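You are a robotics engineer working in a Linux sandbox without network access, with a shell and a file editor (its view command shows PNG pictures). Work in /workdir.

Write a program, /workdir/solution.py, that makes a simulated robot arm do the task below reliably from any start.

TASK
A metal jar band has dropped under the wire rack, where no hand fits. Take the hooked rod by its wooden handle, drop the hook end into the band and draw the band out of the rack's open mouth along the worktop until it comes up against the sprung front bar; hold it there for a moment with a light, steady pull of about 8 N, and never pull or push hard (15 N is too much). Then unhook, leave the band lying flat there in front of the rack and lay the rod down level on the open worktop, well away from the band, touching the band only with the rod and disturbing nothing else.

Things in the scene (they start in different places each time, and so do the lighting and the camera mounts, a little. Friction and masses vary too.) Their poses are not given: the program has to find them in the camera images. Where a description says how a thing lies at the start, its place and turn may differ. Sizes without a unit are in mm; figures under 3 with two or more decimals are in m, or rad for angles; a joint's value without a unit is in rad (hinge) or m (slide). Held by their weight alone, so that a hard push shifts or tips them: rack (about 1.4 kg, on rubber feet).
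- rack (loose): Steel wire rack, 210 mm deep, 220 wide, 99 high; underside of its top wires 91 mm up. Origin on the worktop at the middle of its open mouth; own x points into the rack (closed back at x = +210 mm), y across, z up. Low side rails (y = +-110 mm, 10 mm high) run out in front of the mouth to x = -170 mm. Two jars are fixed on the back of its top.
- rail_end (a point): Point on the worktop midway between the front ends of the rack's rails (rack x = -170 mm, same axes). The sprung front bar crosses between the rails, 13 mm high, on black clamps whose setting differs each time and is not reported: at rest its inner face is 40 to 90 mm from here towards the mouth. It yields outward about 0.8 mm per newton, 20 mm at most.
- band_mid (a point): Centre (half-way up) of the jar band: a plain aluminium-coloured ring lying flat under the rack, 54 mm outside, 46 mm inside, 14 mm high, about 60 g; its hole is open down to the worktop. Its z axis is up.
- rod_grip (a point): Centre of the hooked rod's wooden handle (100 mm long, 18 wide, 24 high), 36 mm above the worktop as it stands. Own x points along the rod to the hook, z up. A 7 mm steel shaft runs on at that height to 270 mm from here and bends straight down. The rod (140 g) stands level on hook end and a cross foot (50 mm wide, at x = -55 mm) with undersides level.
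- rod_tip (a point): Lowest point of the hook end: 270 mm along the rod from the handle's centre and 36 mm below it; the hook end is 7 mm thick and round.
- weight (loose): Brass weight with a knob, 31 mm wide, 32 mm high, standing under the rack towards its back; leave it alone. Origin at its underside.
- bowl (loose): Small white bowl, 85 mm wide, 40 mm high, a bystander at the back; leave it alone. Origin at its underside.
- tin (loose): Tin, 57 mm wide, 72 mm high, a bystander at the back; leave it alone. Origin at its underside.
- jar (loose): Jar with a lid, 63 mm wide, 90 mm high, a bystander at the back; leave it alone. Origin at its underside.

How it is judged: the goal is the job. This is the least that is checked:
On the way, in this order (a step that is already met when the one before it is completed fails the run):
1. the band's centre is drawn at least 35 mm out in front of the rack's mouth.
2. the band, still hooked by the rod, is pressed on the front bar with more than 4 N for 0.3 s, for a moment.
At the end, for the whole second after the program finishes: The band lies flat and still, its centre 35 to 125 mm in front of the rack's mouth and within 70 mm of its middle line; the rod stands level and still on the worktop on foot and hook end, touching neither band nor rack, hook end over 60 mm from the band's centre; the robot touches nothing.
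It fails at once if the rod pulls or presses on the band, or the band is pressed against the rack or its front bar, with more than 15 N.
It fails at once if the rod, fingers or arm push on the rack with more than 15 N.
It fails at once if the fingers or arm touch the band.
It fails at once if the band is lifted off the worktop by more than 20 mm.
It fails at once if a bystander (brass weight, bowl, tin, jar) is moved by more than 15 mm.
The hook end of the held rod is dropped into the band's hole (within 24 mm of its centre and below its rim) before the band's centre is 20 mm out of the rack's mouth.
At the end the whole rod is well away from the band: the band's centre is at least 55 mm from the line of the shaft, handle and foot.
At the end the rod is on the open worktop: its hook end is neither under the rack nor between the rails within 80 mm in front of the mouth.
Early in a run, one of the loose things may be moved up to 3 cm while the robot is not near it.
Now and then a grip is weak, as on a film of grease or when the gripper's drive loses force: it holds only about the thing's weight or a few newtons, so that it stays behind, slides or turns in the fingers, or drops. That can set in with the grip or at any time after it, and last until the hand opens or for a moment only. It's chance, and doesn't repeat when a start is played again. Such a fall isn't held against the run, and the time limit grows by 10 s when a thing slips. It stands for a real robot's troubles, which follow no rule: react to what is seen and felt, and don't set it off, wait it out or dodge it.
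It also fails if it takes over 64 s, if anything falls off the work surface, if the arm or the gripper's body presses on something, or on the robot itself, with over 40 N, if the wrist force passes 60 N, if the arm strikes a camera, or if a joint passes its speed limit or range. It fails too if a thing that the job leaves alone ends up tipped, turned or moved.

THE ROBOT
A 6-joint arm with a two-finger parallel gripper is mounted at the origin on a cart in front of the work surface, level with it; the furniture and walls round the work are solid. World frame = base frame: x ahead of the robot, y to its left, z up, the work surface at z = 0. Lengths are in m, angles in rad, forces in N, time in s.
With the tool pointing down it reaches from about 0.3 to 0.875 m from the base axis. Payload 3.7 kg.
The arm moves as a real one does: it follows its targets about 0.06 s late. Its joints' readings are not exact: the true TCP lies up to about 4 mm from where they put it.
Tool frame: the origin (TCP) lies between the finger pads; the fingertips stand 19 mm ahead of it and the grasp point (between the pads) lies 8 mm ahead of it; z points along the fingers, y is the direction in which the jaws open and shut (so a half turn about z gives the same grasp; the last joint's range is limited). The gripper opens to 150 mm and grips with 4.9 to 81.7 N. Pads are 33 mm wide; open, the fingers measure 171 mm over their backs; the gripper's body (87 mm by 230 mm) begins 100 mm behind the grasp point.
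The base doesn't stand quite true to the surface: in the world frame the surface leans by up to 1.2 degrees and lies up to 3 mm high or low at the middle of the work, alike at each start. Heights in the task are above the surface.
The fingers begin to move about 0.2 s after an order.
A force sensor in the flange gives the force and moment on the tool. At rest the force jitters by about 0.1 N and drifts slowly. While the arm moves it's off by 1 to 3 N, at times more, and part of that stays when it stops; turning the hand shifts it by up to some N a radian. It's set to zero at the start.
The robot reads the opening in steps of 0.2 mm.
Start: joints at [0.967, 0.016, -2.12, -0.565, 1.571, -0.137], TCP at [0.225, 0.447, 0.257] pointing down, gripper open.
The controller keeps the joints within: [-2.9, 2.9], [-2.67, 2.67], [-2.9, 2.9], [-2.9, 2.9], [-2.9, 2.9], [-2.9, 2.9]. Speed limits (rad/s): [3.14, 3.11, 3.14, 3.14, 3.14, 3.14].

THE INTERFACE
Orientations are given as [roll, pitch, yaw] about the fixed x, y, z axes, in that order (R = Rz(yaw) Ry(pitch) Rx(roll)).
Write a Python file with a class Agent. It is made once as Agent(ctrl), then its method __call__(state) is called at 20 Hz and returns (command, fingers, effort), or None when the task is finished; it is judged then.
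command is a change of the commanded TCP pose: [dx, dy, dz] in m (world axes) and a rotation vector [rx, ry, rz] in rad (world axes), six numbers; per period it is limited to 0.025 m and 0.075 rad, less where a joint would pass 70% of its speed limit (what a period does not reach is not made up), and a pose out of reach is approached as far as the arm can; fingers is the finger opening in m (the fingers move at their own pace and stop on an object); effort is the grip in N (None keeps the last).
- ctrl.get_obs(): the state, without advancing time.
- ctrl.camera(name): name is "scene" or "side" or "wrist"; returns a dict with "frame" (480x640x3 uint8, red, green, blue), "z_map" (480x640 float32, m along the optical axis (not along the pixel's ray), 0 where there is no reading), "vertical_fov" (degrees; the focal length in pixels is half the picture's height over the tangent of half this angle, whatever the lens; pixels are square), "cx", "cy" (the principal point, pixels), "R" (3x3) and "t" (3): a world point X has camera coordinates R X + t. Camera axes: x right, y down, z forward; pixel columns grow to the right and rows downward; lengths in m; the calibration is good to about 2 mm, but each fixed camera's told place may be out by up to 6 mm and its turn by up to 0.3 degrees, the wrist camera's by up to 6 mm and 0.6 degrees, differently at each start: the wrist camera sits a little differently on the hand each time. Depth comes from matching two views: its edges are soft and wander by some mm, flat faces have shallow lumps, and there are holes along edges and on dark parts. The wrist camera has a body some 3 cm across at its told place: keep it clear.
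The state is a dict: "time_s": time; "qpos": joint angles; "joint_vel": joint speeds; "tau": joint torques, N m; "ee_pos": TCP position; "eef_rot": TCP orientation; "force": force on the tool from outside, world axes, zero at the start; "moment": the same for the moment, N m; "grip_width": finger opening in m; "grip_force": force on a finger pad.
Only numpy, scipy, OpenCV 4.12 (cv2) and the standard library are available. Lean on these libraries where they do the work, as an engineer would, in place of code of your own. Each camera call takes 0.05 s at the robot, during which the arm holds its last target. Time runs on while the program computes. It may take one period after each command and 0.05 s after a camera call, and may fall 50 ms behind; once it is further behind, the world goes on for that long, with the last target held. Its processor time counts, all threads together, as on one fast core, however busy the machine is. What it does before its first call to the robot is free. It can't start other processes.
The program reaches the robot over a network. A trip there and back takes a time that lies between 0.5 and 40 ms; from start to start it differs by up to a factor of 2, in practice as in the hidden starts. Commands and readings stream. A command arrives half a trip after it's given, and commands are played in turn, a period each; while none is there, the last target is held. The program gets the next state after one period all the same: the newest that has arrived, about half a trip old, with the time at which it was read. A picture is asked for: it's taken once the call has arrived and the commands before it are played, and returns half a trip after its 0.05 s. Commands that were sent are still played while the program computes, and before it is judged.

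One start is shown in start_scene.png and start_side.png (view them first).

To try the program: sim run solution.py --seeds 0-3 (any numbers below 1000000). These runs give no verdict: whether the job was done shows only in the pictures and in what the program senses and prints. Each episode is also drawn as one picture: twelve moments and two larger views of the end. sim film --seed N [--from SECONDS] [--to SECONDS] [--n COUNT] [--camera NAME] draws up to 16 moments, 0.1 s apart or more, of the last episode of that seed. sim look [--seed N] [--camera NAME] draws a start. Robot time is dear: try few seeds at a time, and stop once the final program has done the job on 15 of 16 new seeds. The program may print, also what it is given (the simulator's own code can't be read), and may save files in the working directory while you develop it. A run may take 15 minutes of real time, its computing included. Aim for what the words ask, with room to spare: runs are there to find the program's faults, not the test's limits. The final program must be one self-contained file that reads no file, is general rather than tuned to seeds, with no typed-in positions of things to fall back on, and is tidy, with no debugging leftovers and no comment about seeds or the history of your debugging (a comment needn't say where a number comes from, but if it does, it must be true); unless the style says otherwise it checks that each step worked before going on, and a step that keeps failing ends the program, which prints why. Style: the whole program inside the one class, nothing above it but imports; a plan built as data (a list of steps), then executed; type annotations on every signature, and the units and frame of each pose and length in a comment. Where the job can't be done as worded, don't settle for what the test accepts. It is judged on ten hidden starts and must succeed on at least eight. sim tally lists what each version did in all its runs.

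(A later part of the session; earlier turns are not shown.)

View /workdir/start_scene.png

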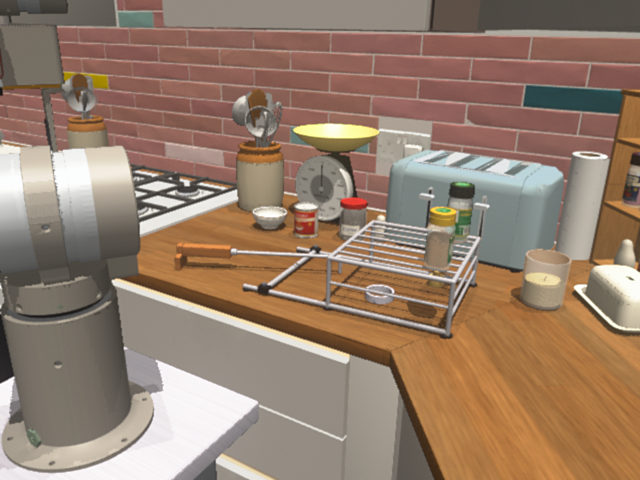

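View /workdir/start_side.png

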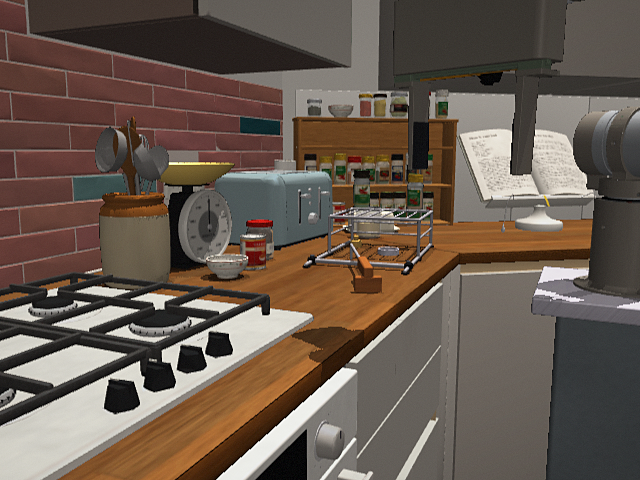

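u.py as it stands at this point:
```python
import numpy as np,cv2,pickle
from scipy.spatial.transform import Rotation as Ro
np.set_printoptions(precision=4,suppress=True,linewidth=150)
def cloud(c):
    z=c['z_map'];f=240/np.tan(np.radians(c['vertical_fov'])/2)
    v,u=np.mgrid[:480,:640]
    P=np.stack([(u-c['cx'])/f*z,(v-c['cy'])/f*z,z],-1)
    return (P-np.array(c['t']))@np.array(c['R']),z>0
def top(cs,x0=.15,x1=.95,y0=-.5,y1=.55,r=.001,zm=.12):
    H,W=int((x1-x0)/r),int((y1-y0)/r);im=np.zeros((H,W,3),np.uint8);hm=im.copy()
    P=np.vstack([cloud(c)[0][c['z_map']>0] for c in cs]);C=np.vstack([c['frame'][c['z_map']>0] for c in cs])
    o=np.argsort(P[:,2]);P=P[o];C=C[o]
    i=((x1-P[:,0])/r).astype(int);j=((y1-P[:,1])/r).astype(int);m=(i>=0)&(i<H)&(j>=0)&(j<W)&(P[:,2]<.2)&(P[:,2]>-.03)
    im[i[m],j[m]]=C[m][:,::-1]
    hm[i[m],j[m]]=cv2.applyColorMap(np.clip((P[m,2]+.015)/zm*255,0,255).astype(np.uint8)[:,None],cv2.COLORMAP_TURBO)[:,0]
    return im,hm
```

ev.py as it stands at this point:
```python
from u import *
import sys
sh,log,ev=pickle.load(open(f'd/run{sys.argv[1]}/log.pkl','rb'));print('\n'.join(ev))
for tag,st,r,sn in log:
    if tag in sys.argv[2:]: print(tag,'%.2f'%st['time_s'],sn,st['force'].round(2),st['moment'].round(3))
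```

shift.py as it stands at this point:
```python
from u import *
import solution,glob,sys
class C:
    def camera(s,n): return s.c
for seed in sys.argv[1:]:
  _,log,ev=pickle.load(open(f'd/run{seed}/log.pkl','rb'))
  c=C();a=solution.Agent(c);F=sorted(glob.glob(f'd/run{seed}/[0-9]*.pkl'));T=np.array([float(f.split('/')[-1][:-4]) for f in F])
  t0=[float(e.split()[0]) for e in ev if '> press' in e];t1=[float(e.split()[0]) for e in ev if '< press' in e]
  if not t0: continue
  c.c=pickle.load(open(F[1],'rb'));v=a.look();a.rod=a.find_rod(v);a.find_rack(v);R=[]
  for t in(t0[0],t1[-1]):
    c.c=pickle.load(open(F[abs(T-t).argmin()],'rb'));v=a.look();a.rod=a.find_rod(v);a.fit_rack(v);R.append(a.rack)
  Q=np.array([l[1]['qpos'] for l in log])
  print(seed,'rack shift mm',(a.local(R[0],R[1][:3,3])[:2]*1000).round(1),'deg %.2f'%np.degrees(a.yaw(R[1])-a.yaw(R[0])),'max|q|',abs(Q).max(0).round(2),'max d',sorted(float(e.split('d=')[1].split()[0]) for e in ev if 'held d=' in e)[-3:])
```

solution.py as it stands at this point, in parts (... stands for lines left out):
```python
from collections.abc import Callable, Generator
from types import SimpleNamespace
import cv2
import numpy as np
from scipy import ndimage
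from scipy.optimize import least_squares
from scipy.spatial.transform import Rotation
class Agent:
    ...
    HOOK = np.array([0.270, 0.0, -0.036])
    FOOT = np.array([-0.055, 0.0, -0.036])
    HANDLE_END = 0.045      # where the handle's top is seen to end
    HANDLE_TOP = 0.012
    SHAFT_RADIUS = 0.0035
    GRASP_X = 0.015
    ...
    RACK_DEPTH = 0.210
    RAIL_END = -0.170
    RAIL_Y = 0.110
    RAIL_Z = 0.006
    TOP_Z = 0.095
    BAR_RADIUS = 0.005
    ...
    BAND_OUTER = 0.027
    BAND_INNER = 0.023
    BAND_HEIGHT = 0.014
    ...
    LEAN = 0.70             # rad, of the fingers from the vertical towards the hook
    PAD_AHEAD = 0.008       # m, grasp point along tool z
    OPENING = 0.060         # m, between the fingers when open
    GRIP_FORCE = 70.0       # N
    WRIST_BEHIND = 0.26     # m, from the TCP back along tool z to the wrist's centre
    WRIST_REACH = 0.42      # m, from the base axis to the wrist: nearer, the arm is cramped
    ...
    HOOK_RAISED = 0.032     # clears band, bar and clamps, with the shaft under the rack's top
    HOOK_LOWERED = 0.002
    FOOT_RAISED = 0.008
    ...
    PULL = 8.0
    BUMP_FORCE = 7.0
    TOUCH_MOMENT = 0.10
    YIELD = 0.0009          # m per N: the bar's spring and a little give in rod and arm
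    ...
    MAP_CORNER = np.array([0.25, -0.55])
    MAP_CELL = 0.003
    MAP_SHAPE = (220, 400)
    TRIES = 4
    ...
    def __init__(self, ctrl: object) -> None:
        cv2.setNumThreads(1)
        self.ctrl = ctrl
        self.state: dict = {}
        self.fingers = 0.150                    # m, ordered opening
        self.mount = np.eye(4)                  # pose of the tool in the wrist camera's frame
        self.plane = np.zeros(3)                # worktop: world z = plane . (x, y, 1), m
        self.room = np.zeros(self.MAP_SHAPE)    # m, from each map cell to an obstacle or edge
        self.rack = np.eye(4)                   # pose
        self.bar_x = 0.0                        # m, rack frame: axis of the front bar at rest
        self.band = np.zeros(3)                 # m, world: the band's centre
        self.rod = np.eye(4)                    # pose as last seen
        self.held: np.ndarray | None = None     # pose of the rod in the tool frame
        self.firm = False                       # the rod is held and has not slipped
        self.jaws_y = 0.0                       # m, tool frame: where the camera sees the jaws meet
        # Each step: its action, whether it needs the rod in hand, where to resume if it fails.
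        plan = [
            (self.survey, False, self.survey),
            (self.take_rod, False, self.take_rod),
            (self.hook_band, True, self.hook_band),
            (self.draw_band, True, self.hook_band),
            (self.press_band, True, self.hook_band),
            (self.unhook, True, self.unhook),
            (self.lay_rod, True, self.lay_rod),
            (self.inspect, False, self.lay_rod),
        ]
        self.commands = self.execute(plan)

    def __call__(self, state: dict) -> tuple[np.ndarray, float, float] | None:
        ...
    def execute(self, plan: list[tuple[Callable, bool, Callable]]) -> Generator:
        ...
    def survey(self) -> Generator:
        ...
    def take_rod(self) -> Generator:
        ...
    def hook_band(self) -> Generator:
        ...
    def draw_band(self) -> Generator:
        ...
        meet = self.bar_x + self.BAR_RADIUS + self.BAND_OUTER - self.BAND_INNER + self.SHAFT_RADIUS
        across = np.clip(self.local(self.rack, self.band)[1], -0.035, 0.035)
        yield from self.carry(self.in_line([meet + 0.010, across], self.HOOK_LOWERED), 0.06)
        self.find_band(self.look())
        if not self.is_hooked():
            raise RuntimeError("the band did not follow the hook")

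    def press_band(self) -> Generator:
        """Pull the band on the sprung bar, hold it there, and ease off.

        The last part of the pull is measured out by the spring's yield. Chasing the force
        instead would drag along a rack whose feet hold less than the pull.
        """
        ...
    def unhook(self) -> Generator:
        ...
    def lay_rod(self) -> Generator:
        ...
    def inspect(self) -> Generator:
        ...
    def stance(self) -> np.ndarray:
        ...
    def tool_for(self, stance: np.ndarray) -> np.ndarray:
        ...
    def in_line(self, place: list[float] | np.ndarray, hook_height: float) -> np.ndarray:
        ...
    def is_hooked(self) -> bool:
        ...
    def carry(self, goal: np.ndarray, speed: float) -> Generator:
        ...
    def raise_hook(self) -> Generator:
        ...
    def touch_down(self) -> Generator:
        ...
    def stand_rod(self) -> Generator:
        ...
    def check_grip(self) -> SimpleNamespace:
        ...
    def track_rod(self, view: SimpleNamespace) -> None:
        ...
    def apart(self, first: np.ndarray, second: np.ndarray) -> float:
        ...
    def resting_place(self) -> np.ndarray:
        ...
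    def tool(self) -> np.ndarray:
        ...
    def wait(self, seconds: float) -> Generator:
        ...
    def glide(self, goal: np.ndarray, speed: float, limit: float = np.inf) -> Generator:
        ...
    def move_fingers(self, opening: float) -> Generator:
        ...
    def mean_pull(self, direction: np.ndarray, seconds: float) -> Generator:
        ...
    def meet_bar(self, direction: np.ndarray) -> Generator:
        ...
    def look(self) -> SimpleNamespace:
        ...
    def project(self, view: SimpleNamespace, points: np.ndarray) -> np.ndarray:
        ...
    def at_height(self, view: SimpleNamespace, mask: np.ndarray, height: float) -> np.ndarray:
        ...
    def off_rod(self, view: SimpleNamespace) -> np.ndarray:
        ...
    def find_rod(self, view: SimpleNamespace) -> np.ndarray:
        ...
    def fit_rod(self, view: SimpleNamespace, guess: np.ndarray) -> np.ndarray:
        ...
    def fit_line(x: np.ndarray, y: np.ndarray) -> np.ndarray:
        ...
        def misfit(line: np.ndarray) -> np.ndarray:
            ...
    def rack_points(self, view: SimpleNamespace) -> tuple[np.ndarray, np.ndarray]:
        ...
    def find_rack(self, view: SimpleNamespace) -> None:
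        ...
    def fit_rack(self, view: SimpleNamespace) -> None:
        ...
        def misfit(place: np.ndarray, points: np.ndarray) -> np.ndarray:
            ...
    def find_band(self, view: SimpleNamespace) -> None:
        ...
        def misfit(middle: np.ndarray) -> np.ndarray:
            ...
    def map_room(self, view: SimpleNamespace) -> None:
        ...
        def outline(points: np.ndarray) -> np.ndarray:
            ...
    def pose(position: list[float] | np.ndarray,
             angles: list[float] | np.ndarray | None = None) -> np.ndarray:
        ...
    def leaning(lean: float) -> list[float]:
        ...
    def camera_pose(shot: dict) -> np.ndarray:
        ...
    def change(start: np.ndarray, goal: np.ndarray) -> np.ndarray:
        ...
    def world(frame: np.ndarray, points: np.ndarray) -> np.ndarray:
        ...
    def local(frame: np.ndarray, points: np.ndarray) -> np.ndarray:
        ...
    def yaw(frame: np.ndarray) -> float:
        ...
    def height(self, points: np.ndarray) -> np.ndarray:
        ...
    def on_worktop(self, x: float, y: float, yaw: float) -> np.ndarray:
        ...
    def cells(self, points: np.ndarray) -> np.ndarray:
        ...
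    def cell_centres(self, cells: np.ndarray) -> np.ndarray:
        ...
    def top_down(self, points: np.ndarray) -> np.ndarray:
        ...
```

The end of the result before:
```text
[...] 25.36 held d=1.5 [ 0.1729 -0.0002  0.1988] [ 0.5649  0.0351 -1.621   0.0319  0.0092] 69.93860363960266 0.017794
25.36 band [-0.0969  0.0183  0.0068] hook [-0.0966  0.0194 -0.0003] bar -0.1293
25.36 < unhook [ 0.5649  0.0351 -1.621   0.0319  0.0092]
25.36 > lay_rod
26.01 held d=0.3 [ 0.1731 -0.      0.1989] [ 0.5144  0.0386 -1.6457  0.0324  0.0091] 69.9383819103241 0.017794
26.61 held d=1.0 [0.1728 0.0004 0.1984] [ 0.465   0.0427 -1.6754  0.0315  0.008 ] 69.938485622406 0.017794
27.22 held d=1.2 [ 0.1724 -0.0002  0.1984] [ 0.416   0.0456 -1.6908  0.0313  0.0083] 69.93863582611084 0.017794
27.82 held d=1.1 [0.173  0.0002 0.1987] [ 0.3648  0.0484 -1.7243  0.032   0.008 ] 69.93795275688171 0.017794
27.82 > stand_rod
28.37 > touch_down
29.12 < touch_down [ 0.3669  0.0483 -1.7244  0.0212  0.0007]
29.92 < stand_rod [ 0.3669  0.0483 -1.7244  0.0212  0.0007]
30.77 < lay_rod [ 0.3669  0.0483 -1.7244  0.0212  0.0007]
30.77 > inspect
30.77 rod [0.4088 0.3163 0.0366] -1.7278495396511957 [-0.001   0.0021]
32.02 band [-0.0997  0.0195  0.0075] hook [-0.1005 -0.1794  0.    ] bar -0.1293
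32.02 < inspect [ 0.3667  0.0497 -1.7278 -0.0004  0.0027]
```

```bash
cd /workdir; cat > pl.py <<'E'
from u import *
import sys
ims=[]
for seed in sys.argv[1:]:
  _,log,ev=pickle.load(open(f'd/run{seed}/log.pkl','rb'))
  L=[l for l in log if l[0]=='press_band'];y=L[0][3][2];o=-np.array([np.cos(y),np.sin(y),0]);j=np.array([np.sin(y),-np.cos(y),0])
  t=np.array([l[1]['time_s'] for l in L]);t-=t[0]
  g=lambda k:np.array([l[1][k] for l in L])-np.mean([l[1][k] for l in L[:4]],0)
  im=np.full((420,900,3),255,np.uint8)
  for v in range(-2,12,2): cv2.line(im,(0,340-v*30),(900,340-v*30),(200,)*3);cv2.putText(im,str(v),(0,340-v*30),0,.5,0)
  for v,c in((-g('force')@o,(0,0,255)),(g('force')[:,2],(255,0,0)),(g('moment')@j/.19,(0,160,0)),(g('ee_pos')@o*1000-10,(0,0,0))):
    cv2.polylines(im,[np.c_[t/t[-1]*890,340-v*30].astype(np.int32)],False,c,1,cv2.LINE_AA)
  cv2.putText(im,seed,(50,30),0,1,0);ims.append(im)
if len(ims)%2: ims.append(ims[0]*0)
cv2.imwrite('m.png',np.vstack([np.hstack(ims[i:i+2]) for i in range(0,len(ims),2)]))
E
python3 pl.py 0 1 2 3; python3 -c "
from u import *
for s in (0,2):
  _,log,ev=pickle.load(open(f'd/run{s}/log.pkl','rb'))
  for l in log[36:160:2]: print(l[0],'%.2f'%l[1]['time_s'],l[1]['qpos'].round(2),l[1]['force'].round(1),l[1]['moment'].round(2),round(l[1]['grip_width'],3))
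"; python3 ev.py 2 | head -20
```

View /workdir/m.png

View /workdir/pics/film_11_0.png

```text
survey 1.85 [ 0.08 -0.2  -2.22 -0.53  1.56  0.08] [ 7.4 -5.8  0.1] [-0.22 -0.16 -0.1 ] 0.15
take_rod 2.32 [ 0.08 -0.2  -2.22 -0.53  1.56  0.08] [ 6.9 -6.1  0.7] [-0.28 -0.16 -0.09] 0.15
take_rod 2.42 [ 0.09 -0.19 -2.24 -0.58  1.56  0.1 ] [ 7.6 -7.5  2.5] [-0.33 -0.19 -0.09] 0.15
take_rod 2.52 [ 0.12 -0.17 -2.3  -0.71  1.54  0.16] [ 6.7 -8.1  2.5] [-0.3  -0.12 -0.13] 0.146
take_rod 2.62 [ 0.17 -0.11 -2.39 -0.91  1.5   0.25] [ 7.1 -7.6  2.3] [-0.23 -0.05 -0.14] 0.131
take_rod 2.72 [ 0.22 -0.02 -2.47 -1.13  1.45  0.34] [ 7.3 -5.7  0.8] [-0.17  0.07 -0.14] 0.113
take_rod 2.82 [ 0.28  0.1  -2.54 -1.35  1.4   0.43] [ 7.4 -7.7  3.1] [-0.16  0.08 -0.17] 0.096
take_rod 2.92 [ 0.34  0.24 -2.58 -1.57  1.34  0.51] [ 8.3 -8.4  3.5] [-0.13  0.13 -0.18] 0.078
take_rod 3.02 [ 0.4   0.4  -2.6  -1.79  1.27  0.61] [  6.1 -11.6   6.2] [-0.14  0.16 -0.22] 0.063
take_rod 3.12 [ 0.46  0.58 -2.61 -1.99  1.19  0.7 ] [ 7.3 -8.5  3.5] [ 0.    0.27 -0.2 ] 0.06
take_rod 3.22 [ 0.51  0.72 -2.59 -2.11  1.12  0.78] [ 5.8 -9.7  4.4] [ 0.06  0.34 -0.2 ] 0.06
take_rod 3.32 [ 0.54  0.78 -2.57 -2.16  1.09  0.82] [ 6.6 -9.5  3.6] [ 0.1   0.37 -0.2 ] 0.06
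take_rod 3.42 [ 0.55  0.79 -2.57 -2.17  1.08  0.82] [ 5.3 -9.4  4.5] [ 0.01  0.39 -0.22] 0.06
take_rod 3.52 [ 0.55  0.78 -2.57 -2.17  1.08  0.82] [ 6.2 -8.9  4.8] [-0.    0.28 -0.22] 0.06
take_rod 3.62 [ 0.55  0.79 -2.57 -2.18  1.07  0.83] [  6.  -10.9   5.7] [-0.14  0.25 -0.29] 0.06
take_rod 3.72 [ 0.57  0.85 -2.55 -2.23  1.03  0.88] [  5.8 -10.5   6.5] [-0.02  0.28 -0.26] 0.06
take_rod 3.82 [ 0.61  0.92 -2.53 -2.26  0.99  0.92] [ 7.1 -8.9  4.4] [ 0.15  0.42 -0.21] 0.06
take_rod 3.92 [ 0.61  0.94 -2.52 -2.27  0.98  0.93] [ 5.5 -9.4  4.5] [ 0.09  0.44 -0.25] 0.06
take_rod 4.02 [ 0.61  0.93 -2.52 -2.27  0.98  0.93] [ 5.4 -9.   6.1] [ 0.05  0.35 -0.25] 0.06
take_rod 4.17 [ 0.61  0.93 -2.52 -2.27  0.98  0.93] [ 5.6 -9.5  6.2] [ 0.05  0.31 -0.22] 0.06
take_rod 4.27 [ 0.61  0.95 -2.52 -2.3   0.98  0.93] [  6.1 -10.1   6.9] [ 0.03  0.34 -0.25] 0.06
take_rod 4.37 [ 0.6   0.99 -2.51 -2.34  0.98  0.92] [ 5.1 -9.3  5.7] [ 0.04  0.35 -0.24] 0.06
take_rod 4.47 [ 0.59  1.04 -2.51 -2.38  0.99  0.91] [ 5.9 -8.8  5.5] [ 0.05  0.33 -0.25] 0.06
take_rod 4.57 [ 0.59  1.09 -2.5  -2.42  0.99  0.9 ] [ 6.5 -9.4  5.4] [ 0.03  0.35 -0.24] 0.06
take_rod 4.67 [ 0.58  1.13 -2.49 -2.46  1.    0.89] [  5.9 -10.4   5. ] [ 0.07  0.38 -0.24] 0.06
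take_rod 4.77 [ 0.58  1.15 -2.48 -2.48  1.    0.88] [  5.5 -10.5   5.3] [ 0.03  0.39 -0.25] 0.06
take_rod 4.87 [ 0.57  1.16 -2.48 -2.48  1.    0.88] [ 5.7 -9.9  5.8] [ 0.04  0.38 -0.26] 0.06
take_rod 4.97 [ 0.57  1.16 -2.48 -2.48  1.    0.88] [ 5.9 -9.5  5.9] [ 0.04  0.36 -0.24] 0.06
take_rod 5.07 [ 0.57  1.15 -2.48 -2.48  1.    0.88] [ 5.7 -9.8  5.6] [ 0.05  0.36 -0.24] 0.06
take_rod 5.17 [ 0.57  1.15 -2.48 -2.48  1.    0.88] [  5.5 -10.    5.7] [ 0.04  0.36 -0.26] 0.06
take_rod 5.27 [ 0.57  1.15 -2.48 -2.48  1.    0.88] [ 6.  -9.9  5.8] [ 0.05  0.35 -0.25] 0.049
take_rod 5.37 [ 0.58  1.15 -2.48 -2.48  1.    0.88] [ 6.1 -9.6  5.8] [ 0.04  0.35 -0.25] 0.032
take_rod 5.47 [ 0.58  1.15 -2.48 -2.48  1.    0.88] [ 6.2 -9.5  6.3] [-0.06  0.28 -0.24] 0.018
take_rod 5.57 [ 0.58  1.15 -2.48 -2.48  1.    0.88] [  6.  -10.2   6.2] [-0.09  0.27 -0.29] 0.018
hook_band 5.72 [ 0.58  1.15 -2.48 -2.48  1.    0.88] [  6.2 -10.    5.1] [-0.03  0.4  -0.27] 0.018
hook_band 5.82 [ 0.58  1.16 -2.48 -2.49  0.99  0.88] [ 6.2 -9.7  4.2] [ 0.13  0.55 -0.24] 0.018
hook_band 5.92 [ 0.59  1.17 -2.48 -2.5   0.98  0.88] [  6.4 -10.2   4.5] [ 0.13  0.57 -0.26] 0.018
hook_band 6.02 [ 0.6   1.18 -2.48 -2.52  0.95  0.89] [ 5.6 -9.   4.3] [ 0.16  0.61 -0.24] 0.018
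hook_band 6.12 [ 0.61  1.19 -2.48 -2.54  0.94  0.89] [ 5.4 -9.1  4.1] [ 0.17  0.64 -0.24] 0.018
hook_band 6.22 [ 0.61  1.19 -2.48 -2.55  0.93  0.89] [ 5.6 -9.8  4.4] [ 0.17  0.62 -0.26] 0.018
hook_band 6.32 [ 0.61  1.19 -2.48 -2.55  0.93  0.89] [ 6.  -9.7  4.1] [ 0.17  0.64 -0.26] 0.018
hook_band 6.47 [ 0.61  1.19 -2.48 -2.55  0.93  0.89] [  5.2 -10.2   5.4] [ 0.12  0.56 -0.28] 0.018
hook_band 6.57 [ 0.63  1.16 -2.47 -2.46  0.9   0.96] [  4.2 -12.8   3.9] [ 0.09  0.66 -0.38] 0.018
hook_band 6.67 [ 0.66  1.07 -2.45 -2.26  0.86  1.09] [  6.5 -11.1   3.9] [ 0.27  0.62 -0.26] 0.018
hook_band 6.77 [ 0.69  0.97 -2.41 -2.04  0.83  1.24] [  5.2 -11.6   4.5] [ 0.29  0.52 -0.25] 0.018
hook_band 6.87 [ 0.71  0.9  -2.38 -1.87  0.82  1.35] [ 5.4 -9.7  5.7] [ 0.46  0.5  -0.17] 0.018
hook_band 6.97 [ 0.71  0.89 -2.37 -1.83  0.81  1.37] [  5.  -12.1   5.5] [ 0.27  0.44 -0.25] 0.018
hook_band 7.07 [ 0.71  0.89 -2.37 -1.83  0.81  1.37] [  4.7 -11.6   5. ] [ 0.33  0.54 -0.26] 0.018
hook_band 7.22 [ 0.71  0.89 -2.37 -1.79  0.81  1.39] [  4.4 -12.6   5.3] [ 0.22  0.51 -0.35] 0.018
hook_band 7.33 [ 0.72  0.84 -2.32 -1.63  0.8   1.49] [  4.1 -13.8   9.5] [-0.18  0.33 -0.45] 0.018
hook_band 7.42 [ 0.72  0.78 -2.24 -1.41  0.81  1.62] [  3.5 -12.    5.1] [ 0.4   0.37 -0.23] 0.018
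hook_band 7.53 [ 0.72  0.74 -2.16 -1.21  0.81  1.74] [  4.9 -12.2   4.5] [ 0.48  0.3  -0.18] 0.018
hook_band 7.62 [ 0.72  0.73 -2.12 -1.12  0.82  1.79] [  5.1 -12.1   4.8] [ 0.49  0.16 -0.09] 0.018
hook_band 7.72 [ 0.72  0.73 -2.12 -1.11  0.82  1.8 ] [  3.6 -13.1   4.3] [ 0.43  0.32 -0.24] 0.018
hook_band 7.88 [ 0.72  0.73 -2.12 -1.11  0.82  1.8 ] [  4.4 -13.1   5.8] [ 0.36  0.26 -0.22] 0.018
hook_band 7.97 [ 0.72  0.72 -2.09 -1.03  0.83  1.85] [  1.2 -14.7   4.1] [ 0.43  0.45 -0.37] 0.018
hook_band 8.07 [ 0.71  0.72 -2.   -0.87  0.84  1.95] [  2.5 -13.    4. ] [ 0.48  0.28 -0.25] 0.018
hook_band 8.18 [ 0.69  0.72 -1.89 -0.7   0.86  2.06] [  2.2 -13.5   5.2] [ 0.49  0.11 -0.16] 0.018
hook_band 8.28 [ 0.68  0.72 -1.81 -0.59  0.88  2.13] [  4.2 -14.3   5.2] [ 0.5  -0.02 -0.07] 0.018
hook_band 8.38 [ 0.67  0.73 -1.79 -0.57  0.88  2.14] [  2.4 -15.2   4.8] [ 0.52  0.05 -0.15] 0.018
hook_band 8.47 [ 0.67  0.73 -1.8  -0.57  0.89  2.14] [  2.  -15.5   4.8] [ 0.51  0.15 -0.23] 0.018
hook_band 8.62 [ 0.67  0.73 -1.79 -0.55  0.89  2.15] [  0.7 -15.5   4.5] [ 0.52  0.23 -0.28] 0.018
survey 1.85 [ 0.08 -0.2  -2.22 -0.53  1.56  0.08] [-2.3 -1.2 -0.7] [ 0.    0.07 -0.03] 0.15
take_rod 2.26 [ 0.08 -0.2  -2.22 -0.53  1.56  0.08] [-2.6 -1.7 -0.1] [-0.04  0.08 -0.03] 0.15
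take_rod 2.36 [ 0.08 -0.19 -2.23 -0.57  1.56  0.1 ] [-2.1 -1.9  1.5] [-0.05  0.03 -0.04] 0.15
take_rod 2.46 [ 0.1  -0.17 -2.29 -0.68  1.54  0.15] [-2.8 -2.8  0.7] [-0.02  0.1  -0.03] 0.146
take_rod 2.56 [ 0.14 -0.12 -2.36 -0.86  1.5   0.22] [-2.3 -2.1  2.1] [-0.01  0.19 -0.04] 0.131
take_rod 2.66 [ 0.18 -0.04 -2.45 -1.07  1.46  0.31] [-4.1 -1.1 -0.6] [ 0.07  0.28 -0.05] 0.113
take_rod 2.76 [ 0.23  0.07 -2.51 -1.29  1.4   0.4 ] [-2.8  0.2 -1.6] [ 0.08  0.33 -0.04] 0.096
take_rod 2.86 [ 0.28  0.21 -2.56 -1.51  1.34  0.49] [-3.6 -0.9 -0.1] [ 0.13  0.36 -0.03] 0.078
take_rod 2.96 [ 0.33  0.37 -2.59 -1.73  1.27  0.59] [-3.6 -2.1  1.1] [ 0.16  0.39 -0.04] 0.063
take_rod 3.06 [ 0.38  0.55 -2.6  -1.93  1.19  0.68] [-3.8 -1.6  0.9] [ 0.24  0.46 -0.02] 0.06
take_rod 3.16 [ 0.43  0.7  -2.58 -2.08  1.12  0.77] [-3.3 -1.3  0.1] [ 0.34  0.58 -0.02] 0.06
take_rod 3.26 [ 0.47  0.8  -2.56 -2.16  1.06  0.83] [-4.  -1.2 -1.7] [ 0.39  0.61 -0.02] 0.06
take_rod 3.36 [ 0.49  0.85 -2.54 -2.19  1.03  0.87] [-3.4 -0.5 -0.7] [ 0.41  0.62 -0.02] 0.06
take_rod 3.46 [ 0.49  0.85 -2.54 -2.2   1.02  0.87] [-3.4 -0.7 -0.4] [ 0.37  0.58 -0.03] 0.06
take_rod 3.56 [ 0.49  0.85 -2.54 -2.2   1.02  0.87] [-3.3 -0.8 -0.2] [ 0.32  0.54 -0.04] 0.06
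take_rod 3.66 [ 0.49  0.85 -2.54 -2.21  1.02  0.88] [-3.8 -1.6  0.4] [ 0.26  0.5  -0.06] 0.06
take_rod 3.76 [ 0.5   0.88 -2.53 -2.23  0.99  0.91] [-4.2 -0.7  1. ] [ 0.32  0.56 -0.04] 0.06
take_rod 3.86 [ 0.52  0.92 -2.51 -2.25  0.97  0.93] [-3.5 -0.9  0.3] [ 0.43  0.64 -0.02] 0.06
take_rod 3.96 [ 0.52  0.94 -2.51 -2.25  0.96  0.94] [-3.9 -0.8 -0.5] [ 0.4   0.67 -0.05] 0.06
take_rod 4.06 [ 0.52  0.93 -2.51 -2.25  0.96  0.94] [-2.9 -1.1 -0.2] [ 0.38  0.59 -0.02] 0.06
take_rod 4.21 [ 0.52  0.93 -2.51 -2.26  0.96  0.94] [-3.7 -0.6  1.1] [ 0.35  0.55 -0.03] 0.06
take_rod 4.31 [ 0.52  0.95 -2.5  -2.27  0.96  0.94] [-3.2 -1.   1. ] [ 0.33  0.56 -0.03] 0.06
take_rod 4.41 [ 0.52  0.99 -2.49 -2.29  0.96  0.94] [-4.2 -0.8  0.3] [ 0.35  0.59 -0.04] 0.06
take_rod 4.51 [ 0.52  1.03 -2.48 -2.32  0.96  0.95] [-5.  -0.3  1.1] [ 0.37  0.61 -0.03] 0.06
take_rod 4.61 [ 0.53  1.07 -2.46 -2.34  0.96  0.95] [-3.3 -1.8  0.4] [ 0.39  0.61 -0.04] 0.06
take_rod 4.71 [ 0.53  1.1  -2.45 -2.36  0.96  0.95] [-3.3 -1.5  0.3] [ 0.39  0.64 -0.02] 0.06
take_rod 4.81 [ 0.53  1.11 -2.45 -2.36  0.96  0.96] [-3.1 -0.3 -1.1] [ 0.4   0.63 -0.02] 0.06
take_rod 4.91 [ 0.53  1.11 -2.45 -2.36  0.96  0.96] [-3.4 -0.9 -0.2] [ 0.37  0.59 -0.03] 0.06
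take_rod 5.01 [ 0.53  1.11 -2.45 -2.36  0.96  0.96] [-3.4 -1.  -0.4] [ 0.37  0.58 -0.05] 0.06
take_rod 5.11 [ 0.53  1.11 -2.45 -2.36  0.96  0.96] [-3.3 -1.  -0.4] [ 0.38  0.59 -0.03] 0.06
take_rod 5.21 [ 0.53  1.11 -2.45 -2.36  0.96  0.96] [-3.5 -1.   0. ] [ 0.37  0.59 -0.03] 0.056
take_rod 5.31 [ 0.53  1.11 -2.45 -2.36  0.96  0.96] [-3.4 -0.6 -0.2] [ 0.38  0.59 -0.04] 0.041
take_rod 5.41 [ 0.53  1.11 -2.45 -2.36  0.96  0.96] [-3.4 -0.6 -0. ] [ 0.37  0.58 -0.03] 0.023
take_rod 5.51 [ 0.53  1.11 -2.45 -2.36  0.96  0.96] [-3.7 -1.   0.1] [ 0.32  0.58 -0.04] 0.018
hook_band 5.61 [ 0.53  1.11 -2.45 -2.36  0.96  0.96] [-3.4 -1.1 -0.1] [ 0.32  0.59 -0.05] 0.018
hook_band 5.76 [ 0.53  1.11 -2.45 -2.36  0.96  0.96] [-3.2 -1.1 -1.5] [ 0.48  0.76 -0.03] 0.018
hook_band 5.86 [ 0.54  1.11 -2.45 -2.37  0.95  0.96] [-3.8 -1.9 -1.4] [ 0.45  0.73 -0.04] 0.018
hook_band 5.96 [ 0.55  1.12 -2.45 -2.39  0.93  0.96] [-4.1 -0.4 -2.1] [ 0.47  0.77 -0.03] 0.018
hook_band 6.06 [ 0.56  1.13 -2.45 -2.4   0.91  0.96] [-4.  -1.  -1.2] [ 0.5   0.79 -0.04] 0.018
hook_band 6.16 [ 0.56  1.14 -2.45 -2.41  0.89  0.96] [-3.6 -0.4 -1.6] [ 0.51  0.81 -0.04] 0.018
hook_band 6.26 [ 0.56  1.14 -2.45 -2.42  0.89  0.96] [-3.  -1.  -1.7] [ 0.5   0.79 -0.03] 0.018
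hook_band 6.36 [ 0.56  1.14 -2.45 -2.42  0.89  0.96] [-3.3 -1.1 -2.1] [ 0.52  0.79 -0.03] 0.018
hook_band 6.52 [ 0.57  1.13 -2.45 -2.38  0.88  0.99] [-3.9 -3.4 -0.9] [ 0.35  0.76 -0.14] 0.018
hook_band 6.62 [ 0.59  1.06 -2.43 -2.21  0.85  1.11] [-4.5 -3.3 -3.7] [ 0.57  0.87 -0.12] 0.018
hook_band 6.72 [ 0.63  0.97 -2.39 -2.    0.82  1.26] [-2.4  0.5 -2.7] [0.65 0.66 0.01] 0.018
hook_band 6.82 [ 0.65  0.89 -2.35 -1.81  0.81  1.38] [-2.   1.8 -1.1] [0.81 0.68 0.06] 0.018
hook_band 6.92 [ 0.65  0.87 -2.34 -1.77  0.8   1.4 ] [-3.3 -0.5 -0.1] [0.62 0.55 0.01] 0.018
hook_band 7.02 [ 0.65  0.88 -2.35 -1.77  0.8   1.4 ] [-3.7 -0.6 -1.4] [ 0.68  0.7  -0.06] 0.018
hook_band 7.17 [ 0.65  0.88 -2.34 -1.73  0.8   1.43] [-4.3 -1.6 -0.4] [ 0.57  0.68 -0.13] 0.018
hook_band 7.27 [ 0.66  0.83 -2.3  -1.59  0.8   1.52] [-3.4  0.9 -6.5] [ 1.26  0.95 -0.03] 0.018
hook_band 7.37 [ 0.66  0.86 -2.33 -1.73  0.8   1.43] [-3.9  0.4  3.1] [0.46 0.32 0.04] 0.018
hook_band 7.47 [ 0.65  0.89 -2.35 -1.77  0.8   1.4 ] [-5.4 -1.6 -4.2] [ 0.73  0.94 -0.21] 0.018
hook_band 7.57 [ 0.65  0.89 -2.35 -1.77  0.8   1.4 ] [-4.2 -0.2 -1. ] [ 0.71  0.62 -0.03] 0.018
hook_band 7.72 [ 0.65  0.87 -2.34 -1.73  0.8   1.43] [-4.7 -1.9 -1.6] [ 0.58  0.64 -0.11] 0.018
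hook_band 7.82 [ 0.66  0.82 -2.29 -1.55  0.8   1.54] [-6.  -1.5 -2.1] [ 0.76  0.72 -0.12] 0.018
hook_band 7.92 [ 0.67  0.77 -2.21 -1.34  0.8   1.67] [-4.5 -0.5 -0.9] [0.79 0.47 0.01] 0.018
hook_band 8.02 [ 0.67  0.73 -2.14 -1.17  0.8   1.77] [-3.4  1.2 -0.7] [0.91 0.39 0.07] 0.018
hook_band 8.12 [ 0.68  0.73 -2.12 -1.14  0.81  1.79] [-3.8  0.8 -0.2] [0.81 0.43 0.  ] 0.018
hook_band 8.22 [ 0.68  0.73 -2.13 -1.14  0.81  1.79] [-4.7 -0.1 -1.8] [ 0.82  0.52 -0.07] 0.018
hook_band 8.37 [ 0.68  0.73 -2.12 -1.1   0.81  1.81] [-5.7 -0.2 -0.6] [ 0.77  0.53 -0.1 ] 0.018
hook_band 8.47 [ 0.67  0.72 -2.05 -0.96  0.82  1.9 ] [-4.6 -1.4 -2.1] [ 0.88  0.5  -0.1 ] 0.018
hook_band 8.57 [ 0.66  0.71 -1.95 -0.77  0.85  2.02] [-3.4  0.5 -2.4] [0.96 0.24 0.03] 0.018
0.00 > survey
1.90 rod [0.4764 0.1923 0.0363] -0.5430176301254659 [-0.0006 -0.0012]
1.90 < survey [ 0.7075  0.0523 -0.543  -0.0006 -0.0012]
1.90 > take_rod
3.56 < take_rod [ 0.7075  0.0523 -0.543  -0.0006 -0.0012]
3.56 > take_rod
4.06 rod [0.4764 0.1971 0.0345] -0.5483714238980847 [-0.     -0.0001]
5.61 held d=0.0 [0.1715 0.0022 0.1999] [ 0.7054  0.0544 -0.5543 -0.     -0.0001] 69.97197389602661 0.017794
5.61 < take_rod [ 0.7054  0.0544 -0.5543 -0.     -0.0001]
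5.61 > hook_band
6.36 held d=1.2 [0.1724 0.0019 0.2004] [ 0.7059  0.0548 -0.5497  0.0316  0.0075] 69.97249960899353 0.017794
7.02 held d=1.5 [0.1713 0.0015 0.2   ] [ 0.6667  0.0429 -0.7958  0.0327  0.0096] 69.97189164161682 0.017794
7.57 held d=1.4 [0.1712 0.0023 0.1998] [ 0.664   0.0399 -0.8037  0.0286  0.0058] 69.97257113456726 0.017794
7.57 < hook_band [ 0.664   0.0399 -0.8037  0.0286  0.0058]
7.57 > hook_band
8.22 held d=0.2 [0.1713 0.0023 0.2   ] [ 0.6253  0.0282 -1.0619  0.0333  0.0104] 69.97323632240295 0.017794
8.87 held d=0.9 [0.1714 0.0016 0.2002] [ 0.5772  0.0118 -1.3344  0.0286  0.0049] 69.97185587882996 0.017794
9.53 held d=0.5 [0.1713 0.0021 0.2   ] [ 0.5344 -0.0011 -1.6115  0.0314  0.0069] 69.97196316719055 0.017794
9.53 band [0.0823 0.0119 0.007 ] hook [-0.0675 -0.002   0.0004] bar -0.1066
10.32 held d=0.7 [0.1715 0.0024 0.2001] [ 0.5382 -0.0502 -1.6143  0.0331  0.0097] 69.97222781181335 0.017794
```

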